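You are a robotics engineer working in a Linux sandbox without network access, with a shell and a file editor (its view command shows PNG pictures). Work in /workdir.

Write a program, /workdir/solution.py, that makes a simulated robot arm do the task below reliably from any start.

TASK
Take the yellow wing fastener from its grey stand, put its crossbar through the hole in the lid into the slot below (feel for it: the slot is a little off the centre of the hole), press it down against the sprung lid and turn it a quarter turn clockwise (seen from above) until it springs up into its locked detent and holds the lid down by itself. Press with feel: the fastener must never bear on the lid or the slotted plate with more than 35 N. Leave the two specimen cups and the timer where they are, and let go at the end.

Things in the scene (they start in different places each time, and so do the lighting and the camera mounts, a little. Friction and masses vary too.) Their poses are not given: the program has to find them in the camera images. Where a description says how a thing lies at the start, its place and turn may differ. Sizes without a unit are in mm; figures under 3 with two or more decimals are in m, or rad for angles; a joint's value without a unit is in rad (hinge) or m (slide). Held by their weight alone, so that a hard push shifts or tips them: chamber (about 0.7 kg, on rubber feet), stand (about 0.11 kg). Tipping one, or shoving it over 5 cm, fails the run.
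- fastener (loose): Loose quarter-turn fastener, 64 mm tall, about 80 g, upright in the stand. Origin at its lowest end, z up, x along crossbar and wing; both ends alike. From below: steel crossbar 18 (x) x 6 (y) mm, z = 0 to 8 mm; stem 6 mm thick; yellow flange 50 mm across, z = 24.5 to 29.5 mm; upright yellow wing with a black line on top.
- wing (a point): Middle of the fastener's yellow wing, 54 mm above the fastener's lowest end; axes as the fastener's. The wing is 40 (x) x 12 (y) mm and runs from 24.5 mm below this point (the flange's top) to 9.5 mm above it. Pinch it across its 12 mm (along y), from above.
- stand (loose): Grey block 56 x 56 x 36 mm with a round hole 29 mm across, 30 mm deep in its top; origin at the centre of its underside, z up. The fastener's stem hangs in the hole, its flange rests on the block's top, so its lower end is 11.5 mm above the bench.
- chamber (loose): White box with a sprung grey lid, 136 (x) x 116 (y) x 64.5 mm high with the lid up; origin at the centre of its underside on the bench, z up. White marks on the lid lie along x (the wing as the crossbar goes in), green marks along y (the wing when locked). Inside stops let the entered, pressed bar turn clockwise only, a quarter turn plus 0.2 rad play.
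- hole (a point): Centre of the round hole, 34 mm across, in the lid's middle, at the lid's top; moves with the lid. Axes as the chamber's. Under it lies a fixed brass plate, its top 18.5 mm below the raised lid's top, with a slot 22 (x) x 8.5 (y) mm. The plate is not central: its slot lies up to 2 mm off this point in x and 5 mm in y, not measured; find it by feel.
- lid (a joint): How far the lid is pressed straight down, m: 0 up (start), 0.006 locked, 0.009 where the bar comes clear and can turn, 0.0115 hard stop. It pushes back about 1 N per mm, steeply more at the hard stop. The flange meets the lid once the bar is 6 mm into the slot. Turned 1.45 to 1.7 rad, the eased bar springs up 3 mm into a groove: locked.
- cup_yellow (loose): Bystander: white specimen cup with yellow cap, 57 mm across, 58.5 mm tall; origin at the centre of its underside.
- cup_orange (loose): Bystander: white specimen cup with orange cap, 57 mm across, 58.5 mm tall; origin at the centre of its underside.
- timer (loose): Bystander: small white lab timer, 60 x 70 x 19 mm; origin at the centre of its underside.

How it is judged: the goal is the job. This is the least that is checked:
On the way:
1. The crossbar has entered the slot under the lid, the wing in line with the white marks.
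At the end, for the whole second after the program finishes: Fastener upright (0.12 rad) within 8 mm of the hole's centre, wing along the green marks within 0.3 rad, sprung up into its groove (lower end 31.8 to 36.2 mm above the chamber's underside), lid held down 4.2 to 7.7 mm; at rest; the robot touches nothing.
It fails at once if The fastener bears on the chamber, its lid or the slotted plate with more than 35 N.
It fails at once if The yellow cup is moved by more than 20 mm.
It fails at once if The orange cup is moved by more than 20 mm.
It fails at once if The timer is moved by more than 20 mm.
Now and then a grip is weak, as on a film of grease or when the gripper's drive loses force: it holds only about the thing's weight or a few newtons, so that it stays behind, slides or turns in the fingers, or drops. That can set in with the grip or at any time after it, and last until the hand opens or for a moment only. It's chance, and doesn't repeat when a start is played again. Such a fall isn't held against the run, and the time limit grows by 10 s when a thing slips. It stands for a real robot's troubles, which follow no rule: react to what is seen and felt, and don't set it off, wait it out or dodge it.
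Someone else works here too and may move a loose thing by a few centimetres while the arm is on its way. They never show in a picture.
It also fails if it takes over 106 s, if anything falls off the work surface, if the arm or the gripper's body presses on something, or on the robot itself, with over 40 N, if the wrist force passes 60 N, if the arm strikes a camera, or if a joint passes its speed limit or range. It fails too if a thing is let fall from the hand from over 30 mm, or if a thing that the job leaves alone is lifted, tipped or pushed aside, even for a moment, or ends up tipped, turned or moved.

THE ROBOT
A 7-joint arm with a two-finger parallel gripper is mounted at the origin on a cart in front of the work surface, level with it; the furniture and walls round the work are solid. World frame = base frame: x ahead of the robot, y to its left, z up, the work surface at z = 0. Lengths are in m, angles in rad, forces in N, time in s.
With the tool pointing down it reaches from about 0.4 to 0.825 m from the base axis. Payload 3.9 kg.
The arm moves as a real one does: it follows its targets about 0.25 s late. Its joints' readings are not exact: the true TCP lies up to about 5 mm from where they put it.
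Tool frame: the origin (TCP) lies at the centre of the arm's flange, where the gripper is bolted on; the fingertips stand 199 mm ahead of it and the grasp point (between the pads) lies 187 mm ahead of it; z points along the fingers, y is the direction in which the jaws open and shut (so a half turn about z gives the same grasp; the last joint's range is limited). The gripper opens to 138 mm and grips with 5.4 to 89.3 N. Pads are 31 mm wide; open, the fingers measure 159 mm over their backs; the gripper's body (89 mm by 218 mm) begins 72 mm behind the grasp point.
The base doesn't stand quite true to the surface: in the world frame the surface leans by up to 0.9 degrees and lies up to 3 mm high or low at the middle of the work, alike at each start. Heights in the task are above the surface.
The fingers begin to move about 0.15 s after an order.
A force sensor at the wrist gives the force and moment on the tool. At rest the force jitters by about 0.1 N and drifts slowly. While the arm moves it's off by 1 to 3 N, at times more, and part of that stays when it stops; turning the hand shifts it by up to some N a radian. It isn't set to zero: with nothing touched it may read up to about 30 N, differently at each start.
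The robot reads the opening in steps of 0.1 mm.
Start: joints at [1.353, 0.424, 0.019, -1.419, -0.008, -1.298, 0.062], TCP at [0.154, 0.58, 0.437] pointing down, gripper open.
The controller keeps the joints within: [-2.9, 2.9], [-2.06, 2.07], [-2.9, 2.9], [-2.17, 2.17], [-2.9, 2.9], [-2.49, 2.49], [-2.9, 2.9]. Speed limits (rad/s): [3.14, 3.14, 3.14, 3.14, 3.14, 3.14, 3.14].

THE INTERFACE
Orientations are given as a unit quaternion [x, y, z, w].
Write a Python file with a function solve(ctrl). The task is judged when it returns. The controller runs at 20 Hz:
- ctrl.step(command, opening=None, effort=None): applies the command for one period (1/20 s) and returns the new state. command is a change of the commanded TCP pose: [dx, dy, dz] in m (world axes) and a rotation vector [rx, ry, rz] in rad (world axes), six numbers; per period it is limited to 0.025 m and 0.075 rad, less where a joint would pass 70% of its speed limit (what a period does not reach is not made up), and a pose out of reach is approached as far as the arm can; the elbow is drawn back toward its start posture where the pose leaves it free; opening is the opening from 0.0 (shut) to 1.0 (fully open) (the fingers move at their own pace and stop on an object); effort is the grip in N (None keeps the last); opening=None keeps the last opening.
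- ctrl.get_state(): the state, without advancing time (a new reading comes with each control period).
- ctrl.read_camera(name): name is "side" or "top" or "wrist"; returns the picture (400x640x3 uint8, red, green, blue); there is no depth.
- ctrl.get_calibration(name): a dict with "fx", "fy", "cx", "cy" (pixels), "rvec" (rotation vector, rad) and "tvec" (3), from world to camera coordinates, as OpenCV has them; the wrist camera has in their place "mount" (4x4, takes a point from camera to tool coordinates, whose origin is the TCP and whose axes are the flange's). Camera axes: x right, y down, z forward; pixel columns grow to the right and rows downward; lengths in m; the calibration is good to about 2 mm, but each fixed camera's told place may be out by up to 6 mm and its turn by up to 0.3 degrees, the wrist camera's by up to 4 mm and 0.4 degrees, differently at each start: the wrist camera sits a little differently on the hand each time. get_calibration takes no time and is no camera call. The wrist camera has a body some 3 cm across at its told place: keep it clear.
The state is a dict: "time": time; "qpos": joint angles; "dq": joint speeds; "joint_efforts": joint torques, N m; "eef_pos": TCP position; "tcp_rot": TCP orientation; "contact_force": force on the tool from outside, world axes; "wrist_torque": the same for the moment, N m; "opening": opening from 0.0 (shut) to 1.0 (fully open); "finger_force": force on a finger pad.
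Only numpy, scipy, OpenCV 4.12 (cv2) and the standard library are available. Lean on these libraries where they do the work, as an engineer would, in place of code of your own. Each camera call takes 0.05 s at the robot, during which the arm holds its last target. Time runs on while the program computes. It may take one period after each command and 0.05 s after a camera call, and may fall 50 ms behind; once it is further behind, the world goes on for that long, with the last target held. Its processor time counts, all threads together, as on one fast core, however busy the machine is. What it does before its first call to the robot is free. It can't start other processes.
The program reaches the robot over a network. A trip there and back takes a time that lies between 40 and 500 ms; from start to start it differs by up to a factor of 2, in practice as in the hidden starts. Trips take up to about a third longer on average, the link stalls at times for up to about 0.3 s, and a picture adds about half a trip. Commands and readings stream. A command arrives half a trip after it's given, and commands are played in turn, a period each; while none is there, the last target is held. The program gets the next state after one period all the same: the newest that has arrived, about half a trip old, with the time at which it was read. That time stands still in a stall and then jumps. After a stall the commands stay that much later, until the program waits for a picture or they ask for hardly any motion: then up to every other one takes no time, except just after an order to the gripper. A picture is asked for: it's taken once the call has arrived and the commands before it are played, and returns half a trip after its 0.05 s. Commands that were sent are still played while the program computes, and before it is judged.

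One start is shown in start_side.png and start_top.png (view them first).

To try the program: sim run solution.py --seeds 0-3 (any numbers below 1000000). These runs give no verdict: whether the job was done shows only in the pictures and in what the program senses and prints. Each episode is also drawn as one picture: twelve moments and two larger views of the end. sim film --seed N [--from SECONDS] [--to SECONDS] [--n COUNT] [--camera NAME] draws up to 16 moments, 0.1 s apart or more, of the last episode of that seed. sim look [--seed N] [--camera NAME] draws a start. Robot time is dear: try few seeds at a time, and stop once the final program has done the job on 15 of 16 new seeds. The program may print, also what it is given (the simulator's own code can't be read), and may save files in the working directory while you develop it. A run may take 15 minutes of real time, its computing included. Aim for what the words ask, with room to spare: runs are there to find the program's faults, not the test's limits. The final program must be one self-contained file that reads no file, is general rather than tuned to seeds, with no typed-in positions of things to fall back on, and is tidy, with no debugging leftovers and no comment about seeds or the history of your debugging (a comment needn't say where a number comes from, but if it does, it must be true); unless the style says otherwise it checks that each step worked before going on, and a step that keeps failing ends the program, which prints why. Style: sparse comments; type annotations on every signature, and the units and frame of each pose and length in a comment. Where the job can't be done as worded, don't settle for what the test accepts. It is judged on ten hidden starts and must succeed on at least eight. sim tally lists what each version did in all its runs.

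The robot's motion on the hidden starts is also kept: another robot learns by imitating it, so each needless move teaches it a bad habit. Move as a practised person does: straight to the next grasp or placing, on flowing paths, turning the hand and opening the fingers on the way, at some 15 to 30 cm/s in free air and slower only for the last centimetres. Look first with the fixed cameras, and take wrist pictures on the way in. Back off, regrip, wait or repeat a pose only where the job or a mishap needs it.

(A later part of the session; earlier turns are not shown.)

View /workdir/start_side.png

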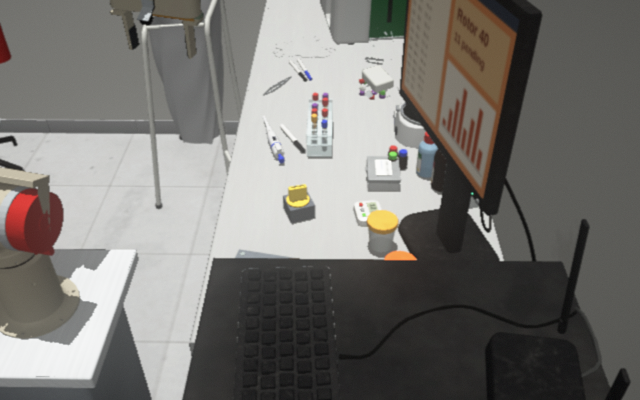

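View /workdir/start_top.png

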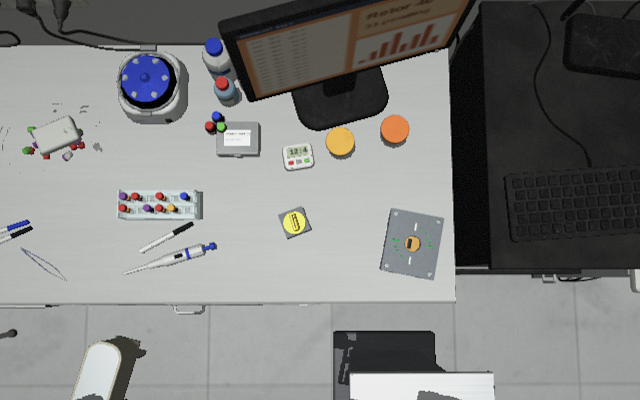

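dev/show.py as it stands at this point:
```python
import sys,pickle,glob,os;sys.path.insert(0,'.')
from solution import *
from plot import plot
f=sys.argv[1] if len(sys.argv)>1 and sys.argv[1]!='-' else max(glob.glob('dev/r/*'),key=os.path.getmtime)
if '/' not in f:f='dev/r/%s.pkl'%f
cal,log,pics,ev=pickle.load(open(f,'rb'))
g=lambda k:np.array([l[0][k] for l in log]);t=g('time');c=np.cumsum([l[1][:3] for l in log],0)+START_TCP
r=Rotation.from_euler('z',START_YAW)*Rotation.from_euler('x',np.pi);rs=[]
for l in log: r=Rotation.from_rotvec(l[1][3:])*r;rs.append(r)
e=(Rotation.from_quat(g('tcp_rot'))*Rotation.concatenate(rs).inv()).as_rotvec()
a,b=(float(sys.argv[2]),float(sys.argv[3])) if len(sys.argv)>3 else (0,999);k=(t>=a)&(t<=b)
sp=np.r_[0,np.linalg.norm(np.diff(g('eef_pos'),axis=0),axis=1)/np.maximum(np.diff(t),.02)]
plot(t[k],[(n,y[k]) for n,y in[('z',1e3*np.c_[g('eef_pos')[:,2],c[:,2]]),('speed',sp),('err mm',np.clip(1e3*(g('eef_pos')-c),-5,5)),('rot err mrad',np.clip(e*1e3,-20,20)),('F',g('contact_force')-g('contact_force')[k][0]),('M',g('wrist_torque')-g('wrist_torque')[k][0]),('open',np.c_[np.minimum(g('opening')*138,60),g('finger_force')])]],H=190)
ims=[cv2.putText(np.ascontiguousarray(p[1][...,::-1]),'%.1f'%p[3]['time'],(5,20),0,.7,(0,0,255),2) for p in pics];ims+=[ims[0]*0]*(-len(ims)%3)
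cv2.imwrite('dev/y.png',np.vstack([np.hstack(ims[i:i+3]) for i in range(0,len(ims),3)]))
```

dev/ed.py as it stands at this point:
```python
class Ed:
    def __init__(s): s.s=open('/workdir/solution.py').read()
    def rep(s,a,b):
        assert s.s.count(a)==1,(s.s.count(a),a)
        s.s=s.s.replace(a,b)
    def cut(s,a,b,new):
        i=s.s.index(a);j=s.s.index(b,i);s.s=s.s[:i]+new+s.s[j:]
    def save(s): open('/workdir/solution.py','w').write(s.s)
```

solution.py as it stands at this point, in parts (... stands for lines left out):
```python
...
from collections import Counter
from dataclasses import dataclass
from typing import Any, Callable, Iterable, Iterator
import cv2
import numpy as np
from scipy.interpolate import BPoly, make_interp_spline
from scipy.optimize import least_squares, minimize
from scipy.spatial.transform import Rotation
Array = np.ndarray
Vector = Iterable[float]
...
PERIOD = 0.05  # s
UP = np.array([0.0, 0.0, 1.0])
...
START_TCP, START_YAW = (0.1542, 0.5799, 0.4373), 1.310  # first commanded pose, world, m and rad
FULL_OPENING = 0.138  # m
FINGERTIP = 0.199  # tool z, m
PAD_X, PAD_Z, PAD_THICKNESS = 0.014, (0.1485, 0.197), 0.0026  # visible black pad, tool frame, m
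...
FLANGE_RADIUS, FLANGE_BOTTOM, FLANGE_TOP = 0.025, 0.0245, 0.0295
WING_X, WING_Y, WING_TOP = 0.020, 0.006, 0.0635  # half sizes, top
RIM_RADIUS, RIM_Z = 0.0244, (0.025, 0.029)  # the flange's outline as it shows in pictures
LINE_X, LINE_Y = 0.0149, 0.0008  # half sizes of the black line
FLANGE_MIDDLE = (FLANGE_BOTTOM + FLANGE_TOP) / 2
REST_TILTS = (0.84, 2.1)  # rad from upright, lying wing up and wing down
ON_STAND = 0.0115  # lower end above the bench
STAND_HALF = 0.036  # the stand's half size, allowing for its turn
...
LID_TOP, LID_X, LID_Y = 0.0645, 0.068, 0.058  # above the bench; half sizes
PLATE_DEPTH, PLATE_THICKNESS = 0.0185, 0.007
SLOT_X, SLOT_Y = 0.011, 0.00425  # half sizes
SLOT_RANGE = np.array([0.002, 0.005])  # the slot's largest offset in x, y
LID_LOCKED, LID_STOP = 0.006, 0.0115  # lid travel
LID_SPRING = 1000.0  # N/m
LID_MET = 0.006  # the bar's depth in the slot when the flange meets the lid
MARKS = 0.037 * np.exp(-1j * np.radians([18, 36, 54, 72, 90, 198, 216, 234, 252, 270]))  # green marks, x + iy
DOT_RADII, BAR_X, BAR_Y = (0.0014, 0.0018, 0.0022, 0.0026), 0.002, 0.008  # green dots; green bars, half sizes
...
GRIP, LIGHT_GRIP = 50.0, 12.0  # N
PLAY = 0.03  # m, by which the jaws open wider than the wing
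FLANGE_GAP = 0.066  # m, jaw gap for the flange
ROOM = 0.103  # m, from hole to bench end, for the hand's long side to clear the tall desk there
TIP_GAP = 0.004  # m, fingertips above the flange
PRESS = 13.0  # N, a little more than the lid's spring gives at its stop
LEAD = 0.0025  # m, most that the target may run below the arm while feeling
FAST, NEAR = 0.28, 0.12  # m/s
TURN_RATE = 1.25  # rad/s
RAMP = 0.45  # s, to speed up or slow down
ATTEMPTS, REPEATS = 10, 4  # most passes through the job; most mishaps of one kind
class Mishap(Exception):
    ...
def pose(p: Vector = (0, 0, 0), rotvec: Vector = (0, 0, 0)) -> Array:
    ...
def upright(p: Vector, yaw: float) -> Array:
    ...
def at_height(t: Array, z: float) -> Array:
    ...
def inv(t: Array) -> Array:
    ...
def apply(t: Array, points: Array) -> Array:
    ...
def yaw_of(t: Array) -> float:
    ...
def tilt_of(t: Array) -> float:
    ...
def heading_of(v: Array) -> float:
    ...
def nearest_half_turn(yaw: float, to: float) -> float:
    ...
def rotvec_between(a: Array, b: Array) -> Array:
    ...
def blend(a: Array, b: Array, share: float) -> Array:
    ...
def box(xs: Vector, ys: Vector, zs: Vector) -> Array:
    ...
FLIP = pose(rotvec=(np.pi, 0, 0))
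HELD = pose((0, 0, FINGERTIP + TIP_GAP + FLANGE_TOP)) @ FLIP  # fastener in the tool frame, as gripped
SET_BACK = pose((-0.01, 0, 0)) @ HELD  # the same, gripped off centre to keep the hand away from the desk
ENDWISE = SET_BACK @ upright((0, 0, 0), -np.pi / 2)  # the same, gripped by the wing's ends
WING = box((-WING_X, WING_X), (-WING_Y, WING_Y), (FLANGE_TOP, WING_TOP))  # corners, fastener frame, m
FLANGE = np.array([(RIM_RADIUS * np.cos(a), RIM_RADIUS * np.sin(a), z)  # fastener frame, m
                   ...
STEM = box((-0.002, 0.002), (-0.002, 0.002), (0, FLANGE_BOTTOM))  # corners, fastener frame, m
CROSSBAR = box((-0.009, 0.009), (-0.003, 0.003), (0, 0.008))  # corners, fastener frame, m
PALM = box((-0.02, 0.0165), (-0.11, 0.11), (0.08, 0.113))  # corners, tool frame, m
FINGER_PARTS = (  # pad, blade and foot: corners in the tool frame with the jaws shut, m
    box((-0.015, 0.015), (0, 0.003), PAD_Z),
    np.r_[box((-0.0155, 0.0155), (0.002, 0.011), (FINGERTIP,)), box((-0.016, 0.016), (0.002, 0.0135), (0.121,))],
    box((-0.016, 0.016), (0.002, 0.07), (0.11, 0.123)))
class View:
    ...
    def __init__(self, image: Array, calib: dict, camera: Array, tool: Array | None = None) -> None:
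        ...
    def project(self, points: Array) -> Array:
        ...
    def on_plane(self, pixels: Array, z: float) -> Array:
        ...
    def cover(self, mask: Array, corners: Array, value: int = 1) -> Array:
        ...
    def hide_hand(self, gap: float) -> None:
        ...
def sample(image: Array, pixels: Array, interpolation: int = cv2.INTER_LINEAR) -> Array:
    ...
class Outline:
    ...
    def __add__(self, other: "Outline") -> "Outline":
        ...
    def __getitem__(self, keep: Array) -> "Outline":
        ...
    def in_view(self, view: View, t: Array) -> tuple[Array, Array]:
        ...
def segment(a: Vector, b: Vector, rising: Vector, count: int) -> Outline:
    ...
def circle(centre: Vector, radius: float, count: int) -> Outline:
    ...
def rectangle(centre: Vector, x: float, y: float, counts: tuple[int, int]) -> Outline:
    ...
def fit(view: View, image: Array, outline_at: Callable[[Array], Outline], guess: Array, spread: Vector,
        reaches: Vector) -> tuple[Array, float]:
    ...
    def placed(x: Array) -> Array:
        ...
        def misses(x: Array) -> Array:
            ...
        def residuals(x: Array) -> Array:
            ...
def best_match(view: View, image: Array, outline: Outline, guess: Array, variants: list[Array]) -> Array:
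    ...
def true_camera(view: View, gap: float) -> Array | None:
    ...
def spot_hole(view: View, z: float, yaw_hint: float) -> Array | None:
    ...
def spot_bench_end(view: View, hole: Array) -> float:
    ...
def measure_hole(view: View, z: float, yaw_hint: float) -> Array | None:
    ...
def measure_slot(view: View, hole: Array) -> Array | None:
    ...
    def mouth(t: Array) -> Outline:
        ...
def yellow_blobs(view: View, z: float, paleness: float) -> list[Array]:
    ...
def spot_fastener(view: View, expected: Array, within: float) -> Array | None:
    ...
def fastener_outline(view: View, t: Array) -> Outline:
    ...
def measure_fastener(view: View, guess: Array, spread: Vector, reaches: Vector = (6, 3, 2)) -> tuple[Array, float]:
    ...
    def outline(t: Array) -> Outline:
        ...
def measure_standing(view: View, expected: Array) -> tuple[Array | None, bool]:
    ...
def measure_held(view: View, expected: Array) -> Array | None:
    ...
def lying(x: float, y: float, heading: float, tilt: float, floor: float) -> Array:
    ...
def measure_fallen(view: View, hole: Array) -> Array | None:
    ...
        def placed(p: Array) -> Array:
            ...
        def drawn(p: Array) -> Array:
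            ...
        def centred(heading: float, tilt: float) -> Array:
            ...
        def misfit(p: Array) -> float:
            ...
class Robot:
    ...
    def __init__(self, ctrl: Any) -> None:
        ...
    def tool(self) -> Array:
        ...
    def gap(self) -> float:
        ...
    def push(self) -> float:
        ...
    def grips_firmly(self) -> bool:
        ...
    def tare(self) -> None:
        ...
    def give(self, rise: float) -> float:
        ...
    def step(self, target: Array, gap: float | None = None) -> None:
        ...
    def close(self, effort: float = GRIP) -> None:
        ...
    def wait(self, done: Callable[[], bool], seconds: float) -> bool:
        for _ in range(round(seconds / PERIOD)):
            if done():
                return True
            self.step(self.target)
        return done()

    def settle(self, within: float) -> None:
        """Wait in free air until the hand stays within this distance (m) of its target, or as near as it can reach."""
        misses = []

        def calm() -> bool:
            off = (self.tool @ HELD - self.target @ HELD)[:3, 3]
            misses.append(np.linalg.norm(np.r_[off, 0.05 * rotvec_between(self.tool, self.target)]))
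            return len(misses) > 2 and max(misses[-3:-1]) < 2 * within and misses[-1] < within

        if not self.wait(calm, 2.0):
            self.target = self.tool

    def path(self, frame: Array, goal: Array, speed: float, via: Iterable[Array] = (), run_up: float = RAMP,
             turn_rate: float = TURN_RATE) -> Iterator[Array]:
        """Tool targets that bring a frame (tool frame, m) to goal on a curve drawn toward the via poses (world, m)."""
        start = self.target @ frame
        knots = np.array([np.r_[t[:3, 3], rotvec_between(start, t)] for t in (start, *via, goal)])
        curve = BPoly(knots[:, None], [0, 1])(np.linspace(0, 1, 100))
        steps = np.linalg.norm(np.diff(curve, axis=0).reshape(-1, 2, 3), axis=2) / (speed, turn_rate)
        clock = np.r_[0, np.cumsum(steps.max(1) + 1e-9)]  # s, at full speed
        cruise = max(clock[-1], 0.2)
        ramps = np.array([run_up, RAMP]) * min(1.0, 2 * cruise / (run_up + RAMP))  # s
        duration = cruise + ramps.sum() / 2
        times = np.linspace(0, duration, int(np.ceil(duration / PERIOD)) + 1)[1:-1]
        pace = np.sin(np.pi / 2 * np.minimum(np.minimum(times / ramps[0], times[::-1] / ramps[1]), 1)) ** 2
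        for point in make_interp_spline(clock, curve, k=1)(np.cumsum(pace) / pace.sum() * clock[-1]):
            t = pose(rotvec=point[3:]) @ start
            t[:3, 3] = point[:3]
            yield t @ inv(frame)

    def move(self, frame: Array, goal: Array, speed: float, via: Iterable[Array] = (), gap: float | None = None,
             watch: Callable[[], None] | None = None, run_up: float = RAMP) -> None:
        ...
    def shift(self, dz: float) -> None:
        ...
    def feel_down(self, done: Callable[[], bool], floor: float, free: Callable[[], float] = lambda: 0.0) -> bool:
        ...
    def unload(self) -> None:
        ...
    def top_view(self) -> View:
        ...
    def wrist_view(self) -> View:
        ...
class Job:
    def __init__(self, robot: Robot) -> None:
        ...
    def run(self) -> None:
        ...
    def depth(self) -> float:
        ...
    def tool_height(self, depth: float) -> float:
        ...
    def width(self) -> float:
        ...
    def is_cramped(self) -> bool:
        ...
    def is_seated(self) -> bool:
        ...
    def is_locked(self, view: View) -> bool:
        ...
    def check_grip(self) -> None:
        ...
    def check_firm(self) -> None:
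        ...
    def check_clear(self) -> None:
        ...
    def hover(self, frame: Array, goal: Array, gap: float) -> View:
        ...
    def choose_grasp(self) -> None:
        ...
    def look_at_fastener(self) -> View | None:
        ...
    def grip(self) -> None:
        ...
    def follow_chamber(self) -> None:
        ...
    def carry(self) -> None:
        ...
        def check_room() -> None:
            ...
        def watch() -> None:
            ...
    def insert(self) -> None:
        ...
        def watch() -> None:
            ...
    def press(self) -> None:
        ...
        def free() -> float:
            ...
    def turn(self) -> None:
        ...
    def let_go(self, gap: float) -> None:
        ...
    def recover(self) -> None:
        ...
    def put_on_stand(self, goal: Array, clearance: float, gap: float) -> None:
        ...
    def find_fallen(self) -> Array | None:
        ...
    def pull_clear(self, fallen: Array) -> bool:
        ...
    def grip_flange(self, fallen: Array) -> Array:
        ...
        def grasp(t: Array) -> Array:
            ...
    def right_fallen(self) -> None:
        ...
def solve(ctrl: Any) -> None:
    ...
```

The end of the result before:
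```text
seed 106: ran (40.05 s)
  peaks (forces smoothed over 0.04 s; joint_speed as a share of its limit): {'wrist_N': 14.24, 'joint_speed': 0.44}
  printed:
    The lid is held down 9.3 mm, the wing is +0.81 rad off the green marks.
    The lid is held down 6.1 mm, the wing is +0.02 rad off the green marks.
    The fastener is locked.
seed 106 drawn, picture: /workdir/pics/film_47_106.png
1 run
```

```bash
cd /workdir && sim run dev/rec.py --seeds 106 | cut -c1-200; python3 dev/show.py -
```

View /workdir/dev/z.png

```text
seed 106: ran (40.05 s)
  peaks (forces smoothed over 0.04 s; joint_speed as a share of its limit): {'wrist_N': 14.24, 'joint_speed': 0.44}
  printed:
     look_at_fastener 0.2-3.4 [  566.4   293.1    14.2    -9.6     1.2 -1152.9] was [  566.2   284.6 -1204.3] mount [-1.5 -0.6  2.1 -0.2  3.1 -1.1]
     grip 3.4-5.6 held [0.  0.4 1.  0.  0.  0. ] room 85 hole [619.3   0.7  64.5 -21.7] slot [0. 0.]
     carry 5.6-9.9 held [ -1.2  -0.4   0.2 -12.8  16.3  -7.8] room 85 hole [622.3  11.1  69.9  -2.2   1.6 -16.2] slot [1.5 3.2]
     insert 9.9-22.5 
     press 22.5-25.1 depth 17.5 push 13.2
     turn 25.1-27.1 depth 17.4 push 11.7
     look_at_fastener 27.4-30.5 [ 623.2    9.1   36.2    5.3   20.9 2359.2] was [  566.4   293.1 -1152.9] mount [-1.5 -0.6  2.1 -0.2  3.1 -1.1]
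    The lid is held down 9.3 mm, the wing is +0.81 rad off the green marks.
     grip 30.5-32.4 held [-0.5 -0.   0.4  0.   0.   0. ] room 81 hole [622.    7.2  69.9 -20.9] slot [ 1.5 -0.4]
     press 32.4-34.0 depth 17.5 push 13.1
     turn 34.0-36.8 depth 14.5 push 7.1
     look_at_fastener 37.3-38.7 [ 621.8    9.5   38.6   -2.8   18.3 1568.5] was [  566.4   293.1 -1152.9] mount [-1.5 -0.6  2.1 -0.2  3.1 -1.1]
    The lid is held down 6.1 mm, the wing is +0.02 rad off the green marks.
    The fastener is locked.
     log /workdir/dev/r/2220950.pkl
seed 106 drawn, picture: /workdir/pics/film_48_106.png
1 run
```

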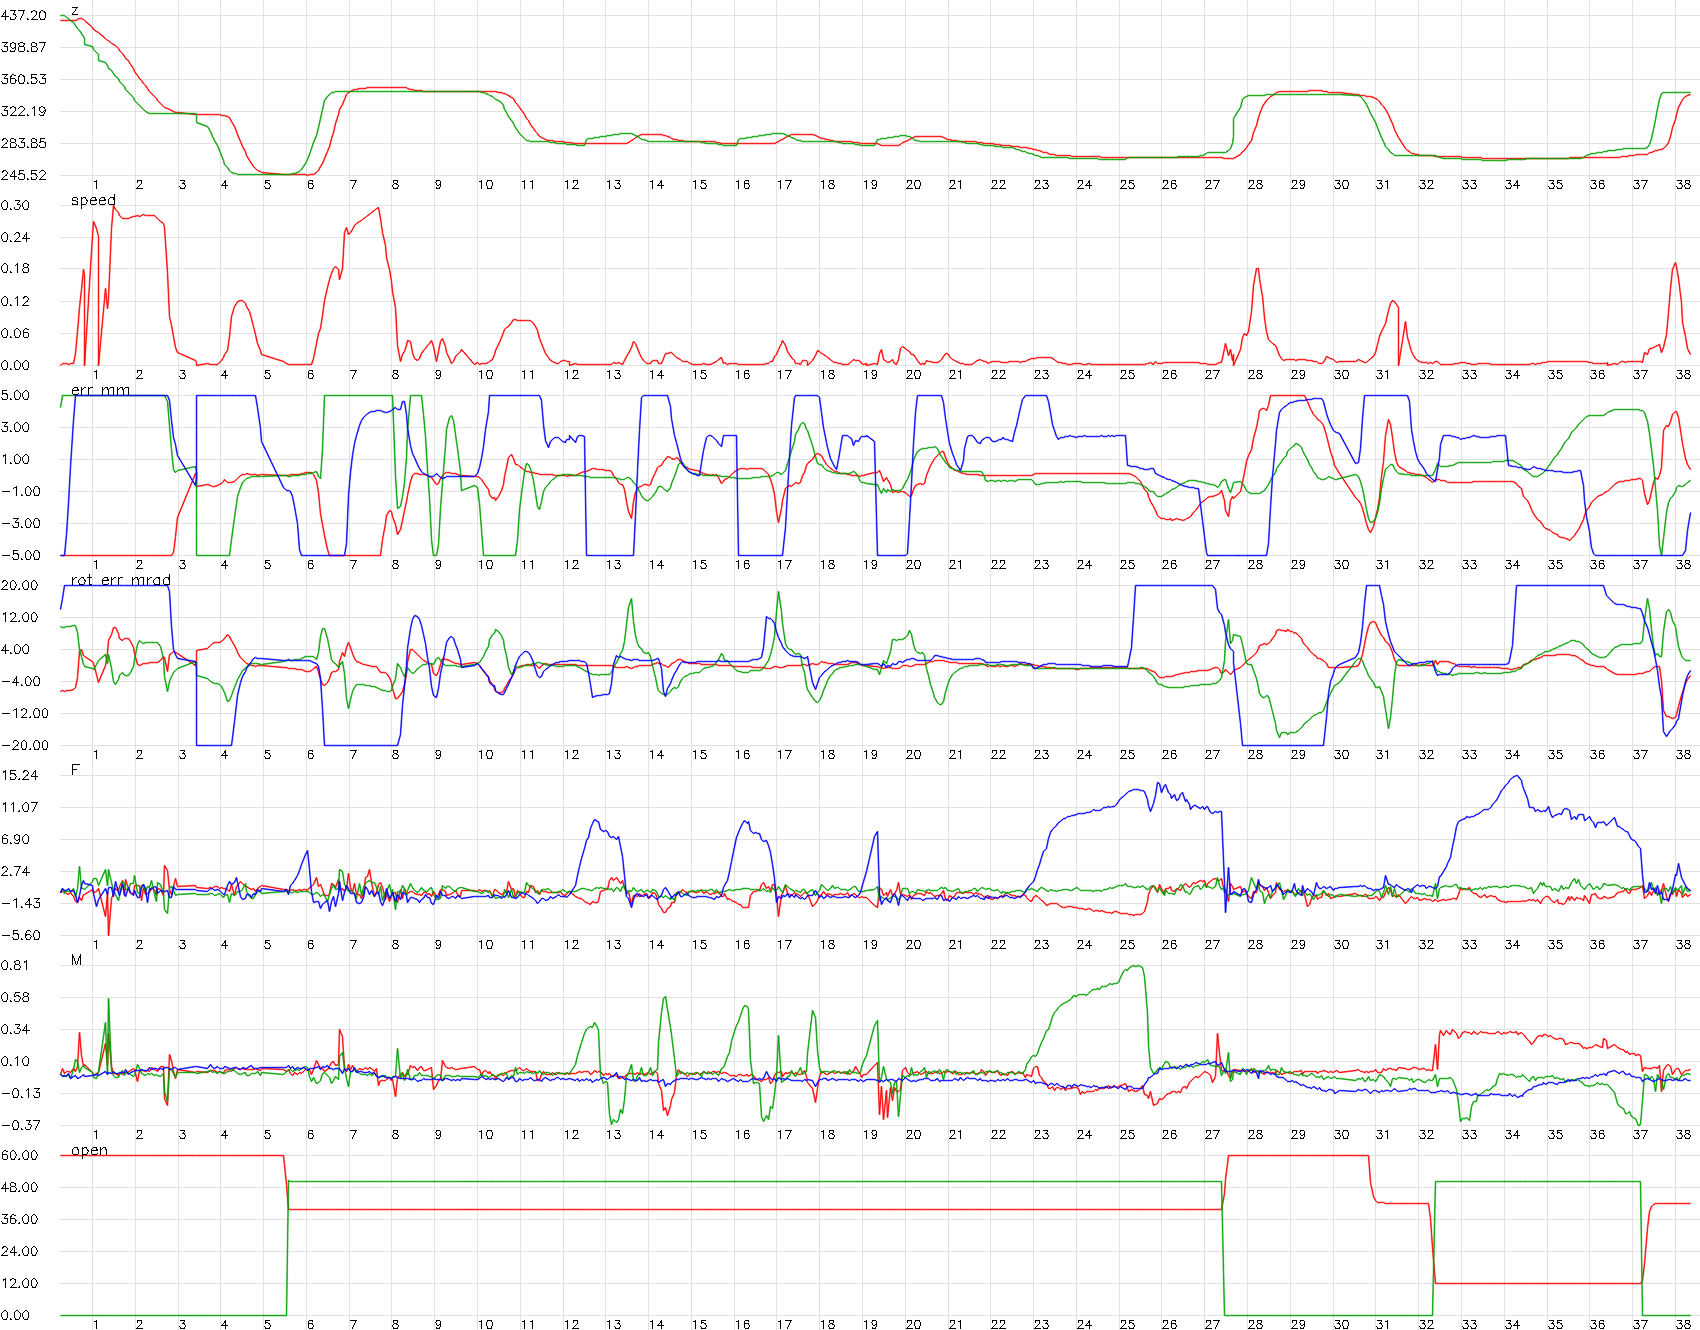

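```bash
cd /workdir && python3 - <<'E'
import sys,pickle;sys.path.insert(0,'.')
from solution import *
np.set_printoptions(linewidth=220,formatter={'float':lambda x:'%6.1f'%x})
cal,log,pics,ev=pickle.load(open('dev/r/2220950.pkl','rb'))
def tip(s): return (s['eef_pos']+Rotation.from_quat(s['tcp_rot']).apply([-.01,0,.2335]))*1e3
for s,c,o in log:
    if 7.8<s['time']<10.6: print('%.2f'%s['time'],tip(s),s['dq']*1e3,c[:3]*1e3)
p=pics[3];print(p[2]['time'],tip(p[2]),p[3]['time'],tip(p[3]))
E
```

```text
7.84 [ 615.8   12.5  116.5] [-403.4   -1.9   92.4    2.2  -46.8    0.6 -1040.5] [   0.0    0.0    0.0]
7.88 [ 616.6    3.9  116.5] [-348.9   -1.8   53.4    1.6  -39.1    0.3 -908.9] [   0.0    0.0    0.0]
7.94 [ 617.2   -6.8  116.5] [-264.3    2.1   -0.4   -2.9  -23.9   -0.7 -717.8] [   0.0    0.0    0.0]
7.98 [ 617.2  -13.6  116.6] [-206.5   -1.9  -36.9   -6.3  -12.9  -12.0 -580.7] [   0.0    0.0    0.0]
8.03 [ 616.9  -19.7  116.7] [-154.3    0.5  -68.2    0.8   -3.3  -21.8 -454.9] [   0.0    0.0    0.0]
8.08 [ 616.0  -26.7  116.8] [-115.3    1.4   -5.1   15.0    0.4  -80.4 -317.8] [   0.0    0.0    0.0]
8.14 [ 614.6  -28.7  116.7] [ -23.5    0.6   11.6  -15.5   14.8    2.0 -204.6] [   0.0    0.0    0.0]
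8.19 [ 615.3  -28.4  116.7] [ -23.3    0.8   40.5   20.8    6.2   15.9 -159.5] [   0.0    0.0    0.0]
8.24 [ 616.2  -27.5  117.2] [   0.6    4.1   36.7   29.8   -1.7   -1.0 -106.4] [   0.0    0.0    0.0]
8.28 [ 617.1  -26.3  117.2] [  -4.4   26.8   55.7   26.4   21.9    4.1  -89.7] [   0.0    0.0    0.0]
8.33 [ 617.5  -24.1  116.4] [  -0.0   30.6   67.7    9.0   33.5   -6.0  -54.3] [   0.0    0.0    0.0]
8.38 [ 617.7  -21.8  115.5] [   3.3   29.9   74.7    6.9   33.2   13.9  -45.6] [   0.0    0.0    0.0]
8.44 [ 618.8  -18.4  114.3] [  75.5   26.8  -48.9    9.5   10.6   46.6  -45.7] [   0.0    0.0    0.0]
8.49 [ 619.3  -17.4  113.9] [  69.3   22.9  -64.6   15.0   19.3    9.2  -26.0] [   0.0    0.0    0.0]
8.53 [ 619.3  -17.2  113.6] [  53.7   20.4  -67.1    9.8   25.7    0.7  -24.5] [   0.0    0.0    0.0]
8.59 [ 619.1  -17.4  113.1] [  34.0   16.7  -69.1   10.0   22.9   -0.3  -21.4] [   0.0    0.0    0.0]
8.63 [ 619.0  -18.0  112.9] [  19.3   15.1  -65.7    7.5   21.8    0.4  -19.4] [   0.0    0.0    0.0]
8.68 [ 618.9  -19.1  112.7] [   3.3   11.3  -60.9   11.1   19.2    1.8  -19.5] [   0.0    0.0    0.0]
8.73 [ 618.8  -20.7  112.6] [ -11.2    7.6  -55.6    7.1   21.0    2.3  -17.3] [   0.0    0.0    0.0]
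8.78 [ 618.7  -22.0  112.5] [ -22.8    7.5  -51.1    8.2   20.2    1.8  -16.1] [   0.0    0.0    0.0]
8.83 [ 618.6  -24.2  112.5] [ -31.1    4.7  -45.4    6.8   15.7   -0.6  -14.8] [   0.0    0.0    0.0]
8.88 [ 618.6  -26.0  112.4] [ -41.8    7.7  -44.0    8.4   18.2    1.5  -14.7] [   0.0    0.0    0.0]
8.93 [ 618.4  -28.7  112.4] [ -11.3    8.2  -80.2    9.8   -2.3    2.1    3.7] [   0.0    0.0    0.0]
8.97 [ 618.3  -30.6  112.5] [  24.6   -0.4  -83.6    0.8   11.9   -1.9  -24.1] [   0.0    0.0    0.0]
9.03 [ 617.7  -31.1  112.6] [  36.5    3.3  -24.5    4.1   20.7  -28.8  -13.3] [   0.0    0.0    0.0]
9.09 [ 617.7  -29.3  112.5] [  38.1    3.8   16.9    8.8   20.5    2.2  -14.0] [   0.0    0.0    0.0]
9.14 [ 618.2  -26.7  112.4] [  38.0    5.9   49.8    7.3   17.2   11.9  -16.9] [   0.0    0.0    0.0]
9.18 [ 618.6  -24.8  112.3] [  82.8    6.3  -18.4    6.4    3.5   28.3  -13.3] [   0.0    0.0    0.0]
9.24 [ 619.0  -22.5  112.4] [  67.3   -0.0  -32.9    3.8   11.7    3.9  -12.3] [   0.0    0.0    0.0]
9.28 [ 619.0  -21.6  112.4] [  55.7    3.7  -36.5    6.3   16.0    4.6  -12.5] [   0.0    0.0    0.0]
9.34 [ 619.0  -20.8  112.4] [  36.2    4.5  -35.7    4.8   15.3   -1.3  -13.5] [   0.0    0.0    0.0]
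9.39 [ 619.0  -20.8  112.4] [  18.6    2.5  -35.0    6.3   12.7    0.2  -14.7] [   0.0    0.0    0.0]
9.43 [ 618.9  -21.1  112.4] [   4.5    3.5  -34.5    5.4   12.6    0.3  -12.9] [   0.0    0.0    0.0]
9.49 [ 618.9  -22.1  112.4] [ -10.3    3.9  -30.4    6.8   15.4   -1.4   -8.7] [   0.0    0.0    0.0]
9.53 [ 618.9  -22.9  112.4] [ -12.8    5.0  -30.6    7.1   10.9   -1.4   -9.0] [   0.0    0.0    0.0]
9.59 [ 618.8  -24.4  112.5] [ -25.6    0.4  -28.0    4.0   14.1    1.0  -12.3] [   0.0    0.0    0.0]
9.63 [ 618.7  -25.6  112.4] [ -32.8    1.7  -25.1    4.6   14.4   -1.4  -13.2] [   0.0    0.0    0.0]
9.93 [ 618.6  -25.0  112.4] [  22.0    0.5  -13.7    2.6    9.1    3.9   -7.7] [   0.0    0.1   -0.0]
9.99 [ 618.7  -24.8  112.4] [   9.0   -1.8  -13.7    2.1    5.0   -1.0   -3.4] [   0.0    0.4   -0.2]
10.04 [ 618.6  -24.9  112.4] [   2.6    0.2  -13.5    1.7    2.7    3.7   -4.6] [   0.1    0.9   -0.3]
10.09 [ 618.6  -25.2  112.4] [   8.5   -0.8   -9.1   -3.0    1.5   -0.9   -1.0] [   0.1    1.5   -0.6]
10.14 [ 618.6  -25.1  112.5] [  12.4    1.7   -3.0   -0.8    1.9    1.5   -0.8] [   0.2    2.1   -0.8]
10.19 [ 618.6  -24.9  112.5] [   9.3    2.6   -8.2    1.4   16.1   -0.1    1.6] [   0.2    2.7   -1.0]
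10.25 [ 618.6  -24.6  112.4] [  17.0    2.5  -11.7   -1.5    7.7   -0.3   -1.2] [   0.2    3.3   -1.2]
10.28 [ 618.5  -24.4  112.3] [  22.6    4.7  -13.4   -0.0    9.7   -1.9    1.2] [   0.3    3.6   -1.4]
10.34 [ 618.6  -23.8  112.1] [  30.7    6.5  -14.3    1.4   10.2   18.8    1.4] [   0.3    3.8   -1.4]
10.40 [ 619.2  -22.6  111.9] [  44.6    7.8  -13.7   -0.3   12.9   32.0    1.0] [   0.3    3.8   -1.5]
10.43 [ 619.5  -21.9  111.7] [  52.4   11.2   -8.0    2.1   13.1   34.4   41.1] [   0.3    3.8   -1.5]
10.49 [ 620.5  -19.3  111.1] [  69.9   13.2   -2.2    0.1   13.8   50.3   51.4] [   0.3    3.7   -1.7]
10.55 [ 621.6  -16.2  110.5] [  86.2   21.9   -1.6   -2.4   16.1   65.4   60.1] [   0.3    3.4   -2.3]
9.6333 [ 618.7  -25.6  112.4] 9.9 [ 618.6  -25.4  112.4]
```

```bash
cd /workdir && python3 - <<'E'
import sys;sys.path.insert(0,'dev')
from ed import Ed
e=Ed()
e.cut("    def settle(self","    def path(self",'''    def settle(self, within: float) -> None:
        """Wait in free air until the hand rests within this distance (m) of its target, or as near as it can reach."""
        misses: dict[float, Array] = {}  # world, m, by time of reading; a radian counts as 0.05 m

        def still() -> bool:
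            recent = list(misses.values())[-3:]
            return len(recent) == 3 and np.linalg.norm(np.ptp(recent, axis=0)) < 1.3 * within

        def arrived() -> bool:
            miss = np.r_[(self.tool @ HELD - self.target @ HELD)[:3, 3], 0.05 * rotvec_between(self.target, self.tool)]
            misses[self.state["time"]] = miss
            return np.linalg.norm(miss) < within and still()

        if not self.wait(arrived, 3.0) and np.linalg.norm(np.mean(list(misses.values())[-16:], axis=0)) > within:
            self.target = self.tool

''')
e.save()
E
awk 'length>120' solution.py; sim run dev/rec.py --seeds 106 | cut -c1-200
```

```text
seed 106: ran (30.45 s)
  peaks (forces smoothed over 0.04 s; joint_speed as a share of its limit): {'wrist_N': 15.54, 'joint_speed': 0.44}
  printed:
     look_at_fastener 0.2-3.4 [  566.4   293.1    14.2    -9.6     1.2 -1152.9] was [  566.2   284.6 -1204.3] mount [-1.5 -0.6  2.1 -0.2  3.1 -1.1]
     grip 3.4-5.6 held [0.  0.4 1.  0.  0.  0. ] room 85 hole [619.3   0.7  64.5 -21.7] slot [0. 0.]
     carry 5.6-10.3 held [ -1.2  -0.2   0.3 -10.   16.6  -7.7] room 85 hole [622.1   8.1  69.8  -2.    0.7 -19.6] slot [1.4 3.1]
     insert 10.3-13.3 
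     press 13.3-15.9 depth 17.5 push 13.2
     turn 15.9-17.9 depth 17.4 push 10.7
     look_at_fastener 18.3-21.5 [ 622.1    9.    36.4    3.    20.7 2359.7] was [  566.4   293.1 -1152.9] mount [-1.5 -0.6  2.1 -0.2  3.1 -1.1]
    The lid is held down 9.0 mm, the wing is +0.81 rad off the green marks.
     grip 21.5-23.3 held [-0.4 -0.   0.2  0.   0.   0. ] room 84 hole [622.1   7.2  69.8 -21.3] slot [1.4 3.1]
     press 23.3-24.5 depth 17.5 push 13.3
     turn 24.5-27.3 depth 14.3 push 7.6
     look_at_fastener 27.7-29.1 [ 621.7   10.2   38.5   -0.8   16.3 1557.5] was [  566.4   293.1 -1152.9] mount [-1.5 -0.6  2.1 -0.2  3.1 -1.1]
    The lid is held down 6.1 mm, the wing is +0.01 rad off the green marks.
    The fastener is locked.
     log /workdir/dev/r/2222169.pkl
seed 106 drawn, picture: /workdir/pics/film_49_106.png
1 run
```

```bash
cd /workdir && python3 - <<'E'
import sys;sys.path.insert(0,'dev')
from ed import Ed
e=Ed()
e.rep('''        def still() -> bool:
            recent = list(misses.values())[-3:]
            return len(recent) == 3 and''','''        def still(readings: int) -> bool:
            recent = list(misses.values())[-readings:]
            return len(recent) == readings and''')
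e.rep("< within and still()","< within and still(3)")
e.rep("and np.linalg.norm(np.mean(list(misses.values())[-16:], axis=0)) > within:","and still(12):")
e.save()
E
sim run solution.py --seeds 110-115 | grep -v drawn
```

```text
seed 110: ran (26.38 s)
  peaks (forces smoothed over 0.04 s; joint_speed as a share of its limit): {'wrist_N': 17.87, 'joint_speed': 0.38}
  printed:
    The lid is held down 8.4 mm, the wing is +0.78 rad off the green marks.
    The lid is held down 6.6 mm, the wing is -0.00 rad off the green marks.
    The fastener is locked.
seed 111: ran (19.74 s)
  peaks (forces smoothed over 0.04 s; joint_speed as a share of its limit): {'wrist_N': 16.32, 'joint_speed': 0.34}
  printed:
    The lid is held down 6.4 mm, the wing is +0.01 rad off the green marks.
    The fastener is locked.
seed 112: ran (25.91 s)
  peaks (forces smoothed over 0.04 s; joint_speed as a share of its limit): {'wrist_N': 16.22, 'joint_speed': 0.35}
  printed:
    Mishap at 4.7 s: the grip is weak.
    Mishap at 8.7 s: the grip is weak.
    The lid is held down 6.0 mm, the wing is +0.01 rad off the green marks.
    The fastener is locked.
seed 113: ran (26.37 s)
  peaks (forces smoothed over 0.04 s; joint_speed as a share of its limit): {'wrist_N': 17.08, 'joint_speed': 0.38}
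  printed:
    The lid is held down 8.5 mm, the wing is +0.72 rad off the green marks.
    The lid is held down 6.0 mm, the wing is +0.00 rad off the green marks.
    The fastener is locked.
seed 114: ran (18.52 s)
  peaks (forces smoothed over 0.04 s; joint_speed as a share of its limit): {'wrist_N': 18.41, 'joint_speed': 0.38}
  printed:
    The lid is held down 6.1 mm, the wing is +0.00 rad off the green marks.
    The fastener is locked.
seed 115: ran (18.96 s)
  peaks (forces smoothed over 0.04 s; joint_speed as a share of its limit): {'wrist_N': 17.79, 'joint_speed': 0.34}
  printed:
    The lid is held down 6.1 mm, the wing is +0.00 rad off the green marks.
    The fastener is locked.
6 run
```

```bash
cd /workdir && sim run solution.py --seeds 116-120 | grep -v drawn
```

```text
seed 116: ran (19.07 s)
  peaks (forces smoothed over 0.04 s; joint_speed as a share of its limit): {'wrist_N': 16.03, 'joint_speed': 0.34}
  printed:
    The lid is held down 6.1 mm, the wing is +0.01 rad off the green marks.
    The fastener is locked.
seed 117: ran (19.37 s)
  peaks (forces smoothed over 0.04 s; joint_speed as a share of its limit): {'wrist_N': 15.6, 'joint_speed': 0.35}; upsets: ['chamber was moved 29 mm at 6.5 s']
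  printed:
    The lid is held down 6.1 mm, the wing is +0.01 rad off the green marks.
    The fastener is locked.
seed 118: ran (20.46 s)
  peaks (forces smoothed over 0.04 s; joint_speed as a share of its limit): {'wrist_N': 14.73, 'joint_speed': 0.39}; upsets: ['chamber was moved 15 mm at 6.6 s']
  printed:
    The lid is held down 6.4 mm, the wing is +0.00 rad off the green marks.
    The fastener is locked.
seed 119: ran (17.91 s)
  peaks (forces smoothed over 0.04 s; joint_speed as a share of its limit): {'wrist_N': 19.08, 'joint_speed': 0.32}; upsets: ['chamber was moved 27 mm at 4.2 s']
  printed:
    The lid is held down 6.2 mm, the wing is -0.00 rad off the green marks.
    The fastener is locked.
seed 120: ran (32.47 s)
  peaks (forces smoothed over 0.04 s; joint_speed as a share of its limit): {'wrist_N': 16.59, 'joint_speed': 0.38}
  printed:
    The lid is held down 9.0 mm, the wing is +0.68 rad off the green marks.
    Mishap at 21.1 s: the grip is weak.
    The lid is held down 9.2 mm, the wing is +0.69 rad off the green marks.
    The lid is held down 7.2 mm, the wing is -0.00 rad off the green marks.
    The fastener is locked.
5 run
```

```bash
cd /workdir && sim run solution.py --seeds 121-125 | grep -v drawn; sim tally | tail -4; ls -t pics | head -12
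```

```text
seed 121: ran (22.15 s)
  peaks (forces smoothed over 0.04 s; joint_speed as a share of its limit): {'wrist_N': 16.81, 'joint_speed': 0.34}; upsets: ['chamber was moved 15 mm at 6.6 s']
  printed:
    Mishap at 11.1 s: the grip is weak.
    The lid is held down 1.3 mm, the wing is -1.57 rad off the green marks.
    The lid is held down 6.4 mm, the wing is +0.00 rad off the green marks.
    The fastener is locked.
seed 122: ran (18.63 s)
  peaks (forces smoothed over 0.04 s; joint_speed as a share of its limit): {'wrist_N': 16.91, 'joint_speed': 0.34}; upsets: ['chamber was moved 25 mm at 6.5 s']
  printed:
    The lid is held down 5.9 mm, the wing is +0.01 rad off the green marks.
    The fastener is locked.
seed 123: ran (17.17 s)
  peaks (forces smoothed over 0.04 s; joint_speed as a share of its limit): {'wrist_N': 17.21, 'joint_speed': 0.34}; upsets: ['chamber was moved 18 mm at 2.3 s']
  printed:
    The lid is held down 6.2 mm, the wing is +0.01 rad off the green marks.
    The fastener is locked.
seed 124: ran (19.65 s)
  peaks (forces smoothed over 0.04 s; joint_speed as a share of its limit): {'wrist_N': 13.44, 'joint_speed': 0.35}
  printed:
    The lid is held down 5.9 mm, the wing is +0.01 rad off the green marks.
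    The fastener is locked.
seed 125: ran (19.81 s)
  peaks (forces smoothed over 0.04 s; joint_speed as a share of its limit): {'wrist_N': 17.77, 'joint_speed': 0.34}; upsets: ['chamber was moved 32 mm at 6.2 s']
  printed:
    The lid is held down 5.9 mm, the wing is +0.01 rad off the green marks.
    The fastener is locked.
5 run
version 13, dev/short.py: 1 runs, on seeds 106; peak wrist force 4 N, highest fall 0 mm, largest shift of a thing to be left alone 0 mm
version 14, dev/short.py: 1 runs, on seeds 106; peak wrist force 4 N, highest fall 0 mm, largest shift of a thing to be left alone 2 mm
version 15, solution.py: 1 runs, on seeds 106; peak wrist force 14 N, highest fall 0 mm, largest shift of a thing to be left alone 2 mm
version 16, solution.py as it stands: 16 runs, on seeds 110-125; peak wrist force 19 N, highest fall 2 mm, largest shift of a thing to be left alone 5 mm
film_65_125.png
film_65_124.png
film_65_123.png
film_65_122.png
film_65_121.png
film_60_120.png
film_60_119.png
film_60_118.png
film_60_117.png
film_60_116.png
film_55_115.png
film_55_114.png
```

```bash
cd /workdir && cat > dev/fin.py <<'E'
import cv2,glob,numpy as np,subprocess,re
W=[];D=[]
for s in range(110,126):
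    f=sorted(glob.glob('pics/film_*_%d.png'%s))[-1];im=cv2.imread(f);w=cv2.resize(im[675+130:675+360,130:430],(400,307));cv2.putText(w,str(s),(4,22),0,.8,(0,0,255),2);W.append(w)
    o=subprocess.run('sim film --seed %d --n 2 --camera top'%s,shell=True,capture_output=True,text=True).stdout
    p=cv2.imread(re.search(r'/\S+png',o).group());h=p.shape[1]//2;a,b=p[:,:h],p[:,h:]
    m=np.dstack([cv2.cvtColor(b,6),cv2.cvtColor(b,6),cv2.cvtColor(a,6)])[100:290,200:450];m=cv2.resize(m,None,fx=1.9,fy=1.9,interpolation=cv2.INTER_CUBIC);cv2.putText(m,str(s),(4,22),0,.8,(0,255,255),2);D.append(m)
for n,L in(('y',W),('z',D)): cv2.imwrite('dev/%s.png'%n,np.vstack([np.hstack(L[i:i+4]) for i in range(0,16,4)]))
E
python3 dev/fin.py
```

View /workdir/dev/y.png

View /workdir/dev/z.png

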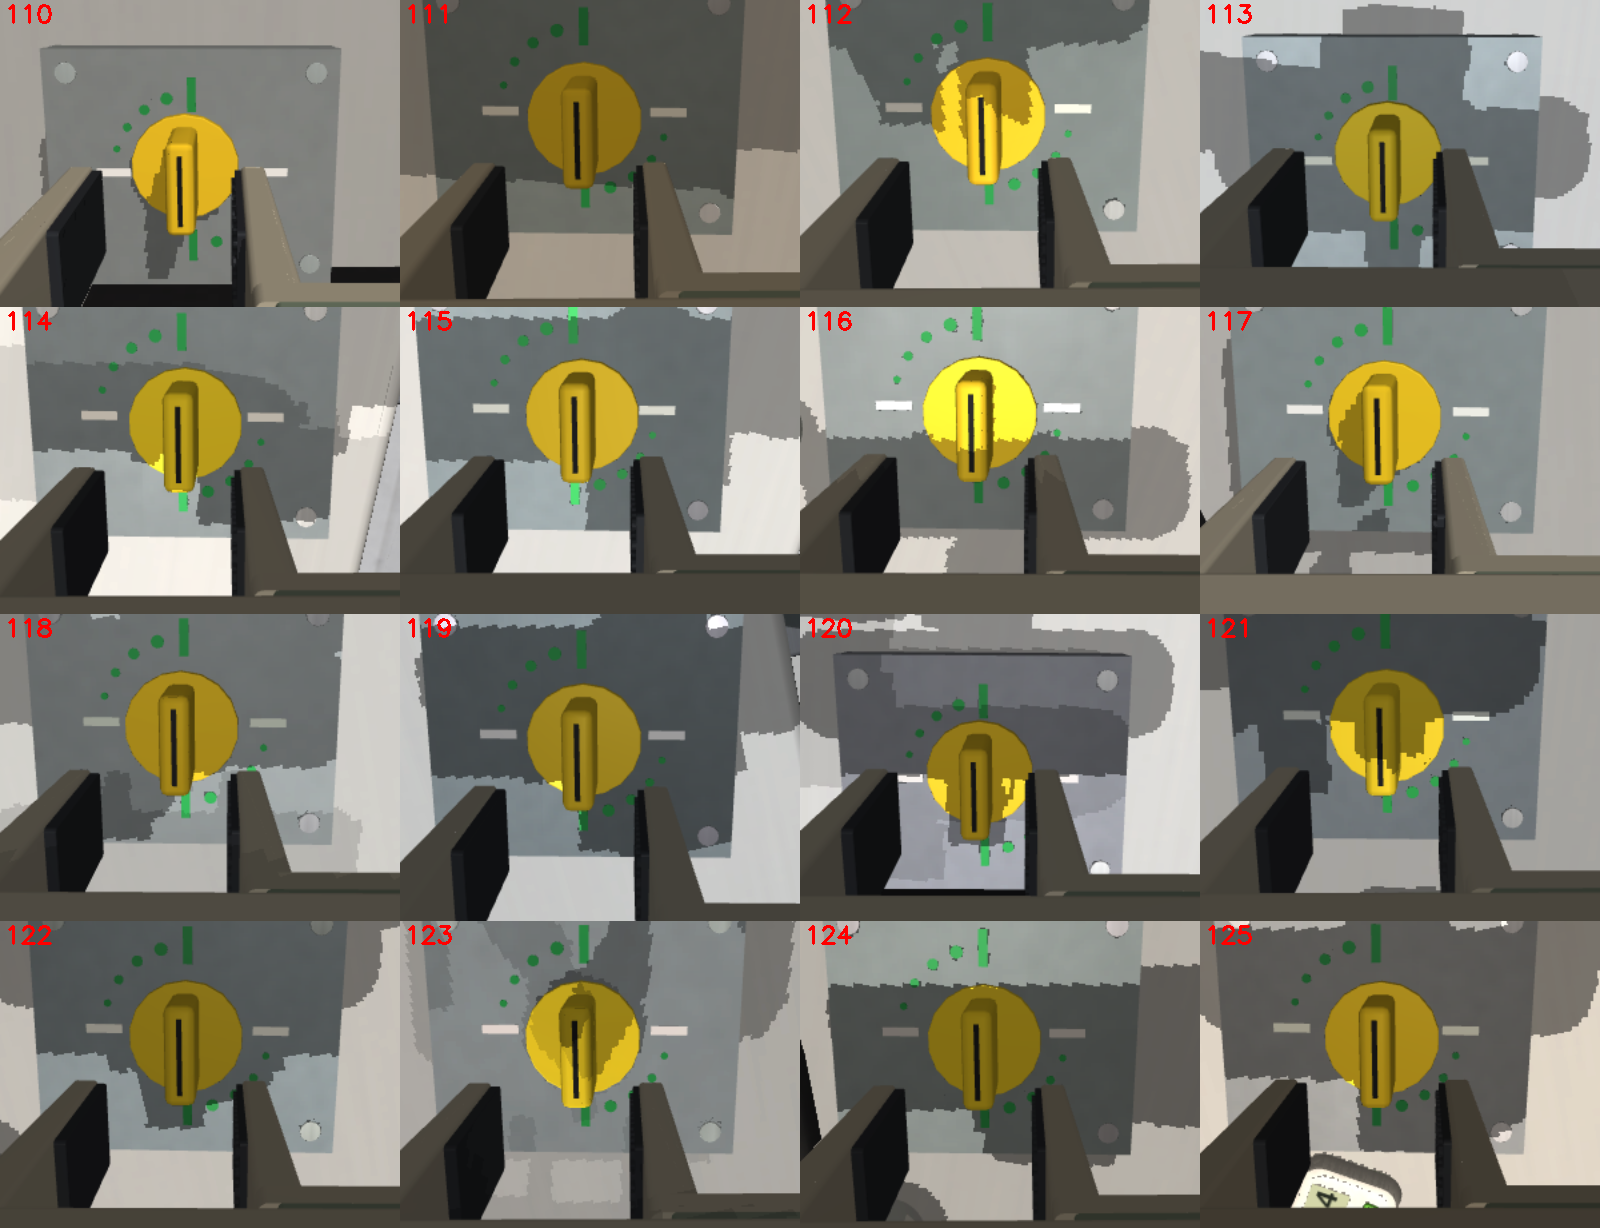

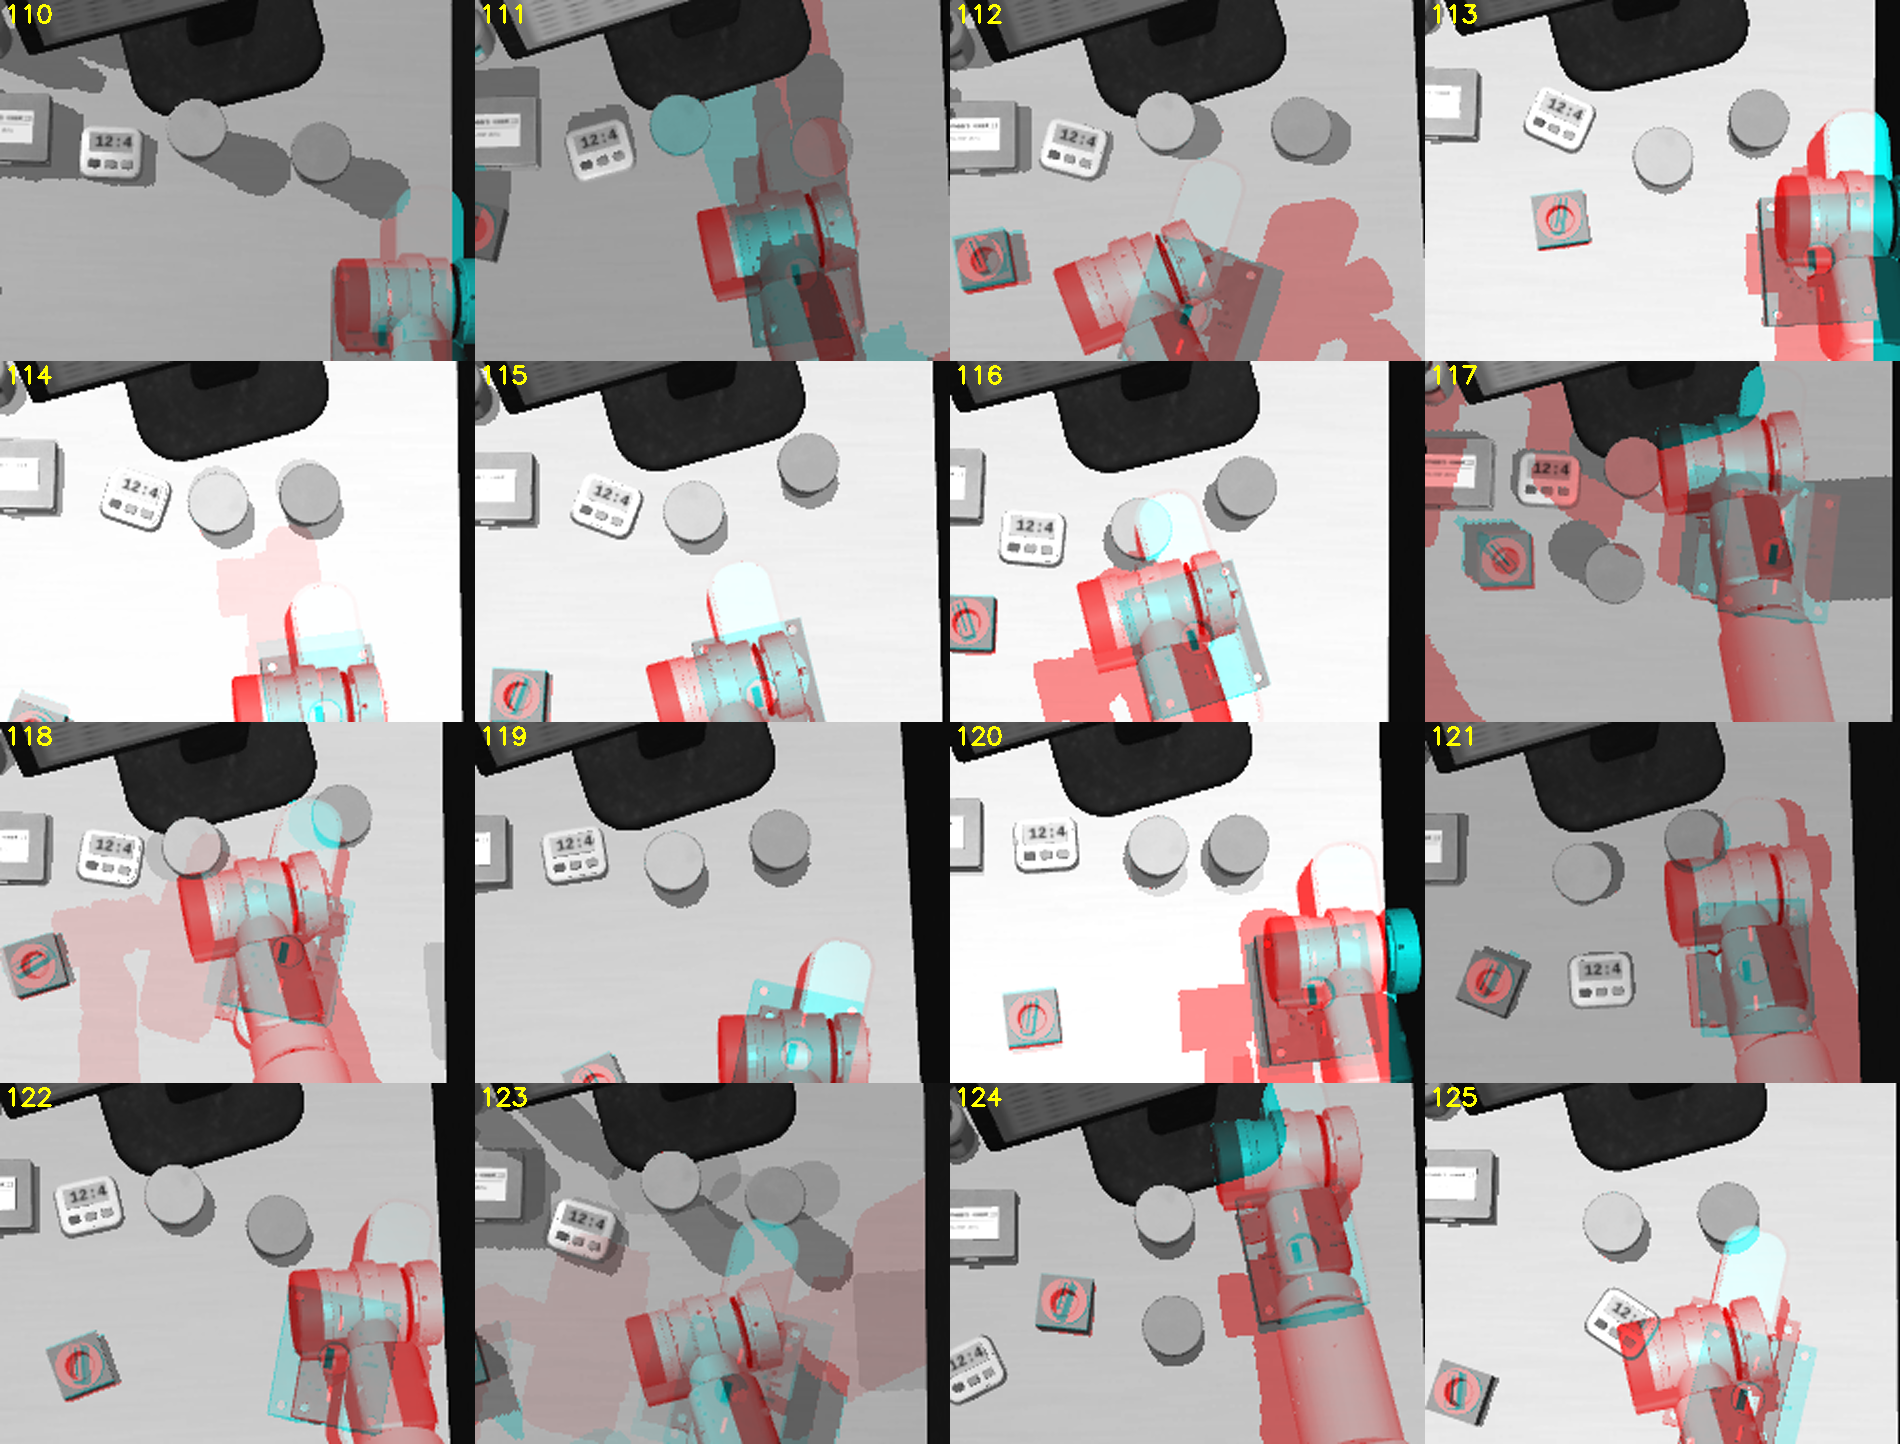

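```bash
cd /workdir && grep -n -i -E "seed|debug|open\(|pickle|TODO" solution.py; awk 'length>120' solution.py; sim tally | tail -7
```

```text
version 10, dev/rec.py: 4 runs, on seeds 14,18,106; peak wrist force 16 N, highest fall 0 mm, largest shift of a thing to be left alone 3 mm
version 11, dev/inj.py: 1 runs, on seeds 19; peak wrist force 18 N, highest fall 3 mm, largest shift of a thing to be left alone 5 mm
version 12, solution.py: 10 runs, on seeds 100-109; peak wrist force 19 N, highest fall 0 mm, largest shift of a thing to be left alone 5 mm
version 13, dev/short.py: 1 runs, on seeds 106; peak wrist force 4 N, highest fall 0 mm, largest shift of a thing to be left alone 0 mm
version 14, dev/short.py: 1 runs, on seeds 106; peak wrist force 4 N, highest fall 0 mm, largest shift of a thing to be left alone 2 mm
version 15, solution.py: 1 runs, on seeds 106; peak wrist force 14 N, highest fall 0 mm, largest shift of a thing to be left alone 2 mm
version 16, solution.py as it stands: 16 runs, on seeds 110-125; peak wrist force 19 N, highest fall 2 mm, largest shift of a thing to be left alone 5 mm
```

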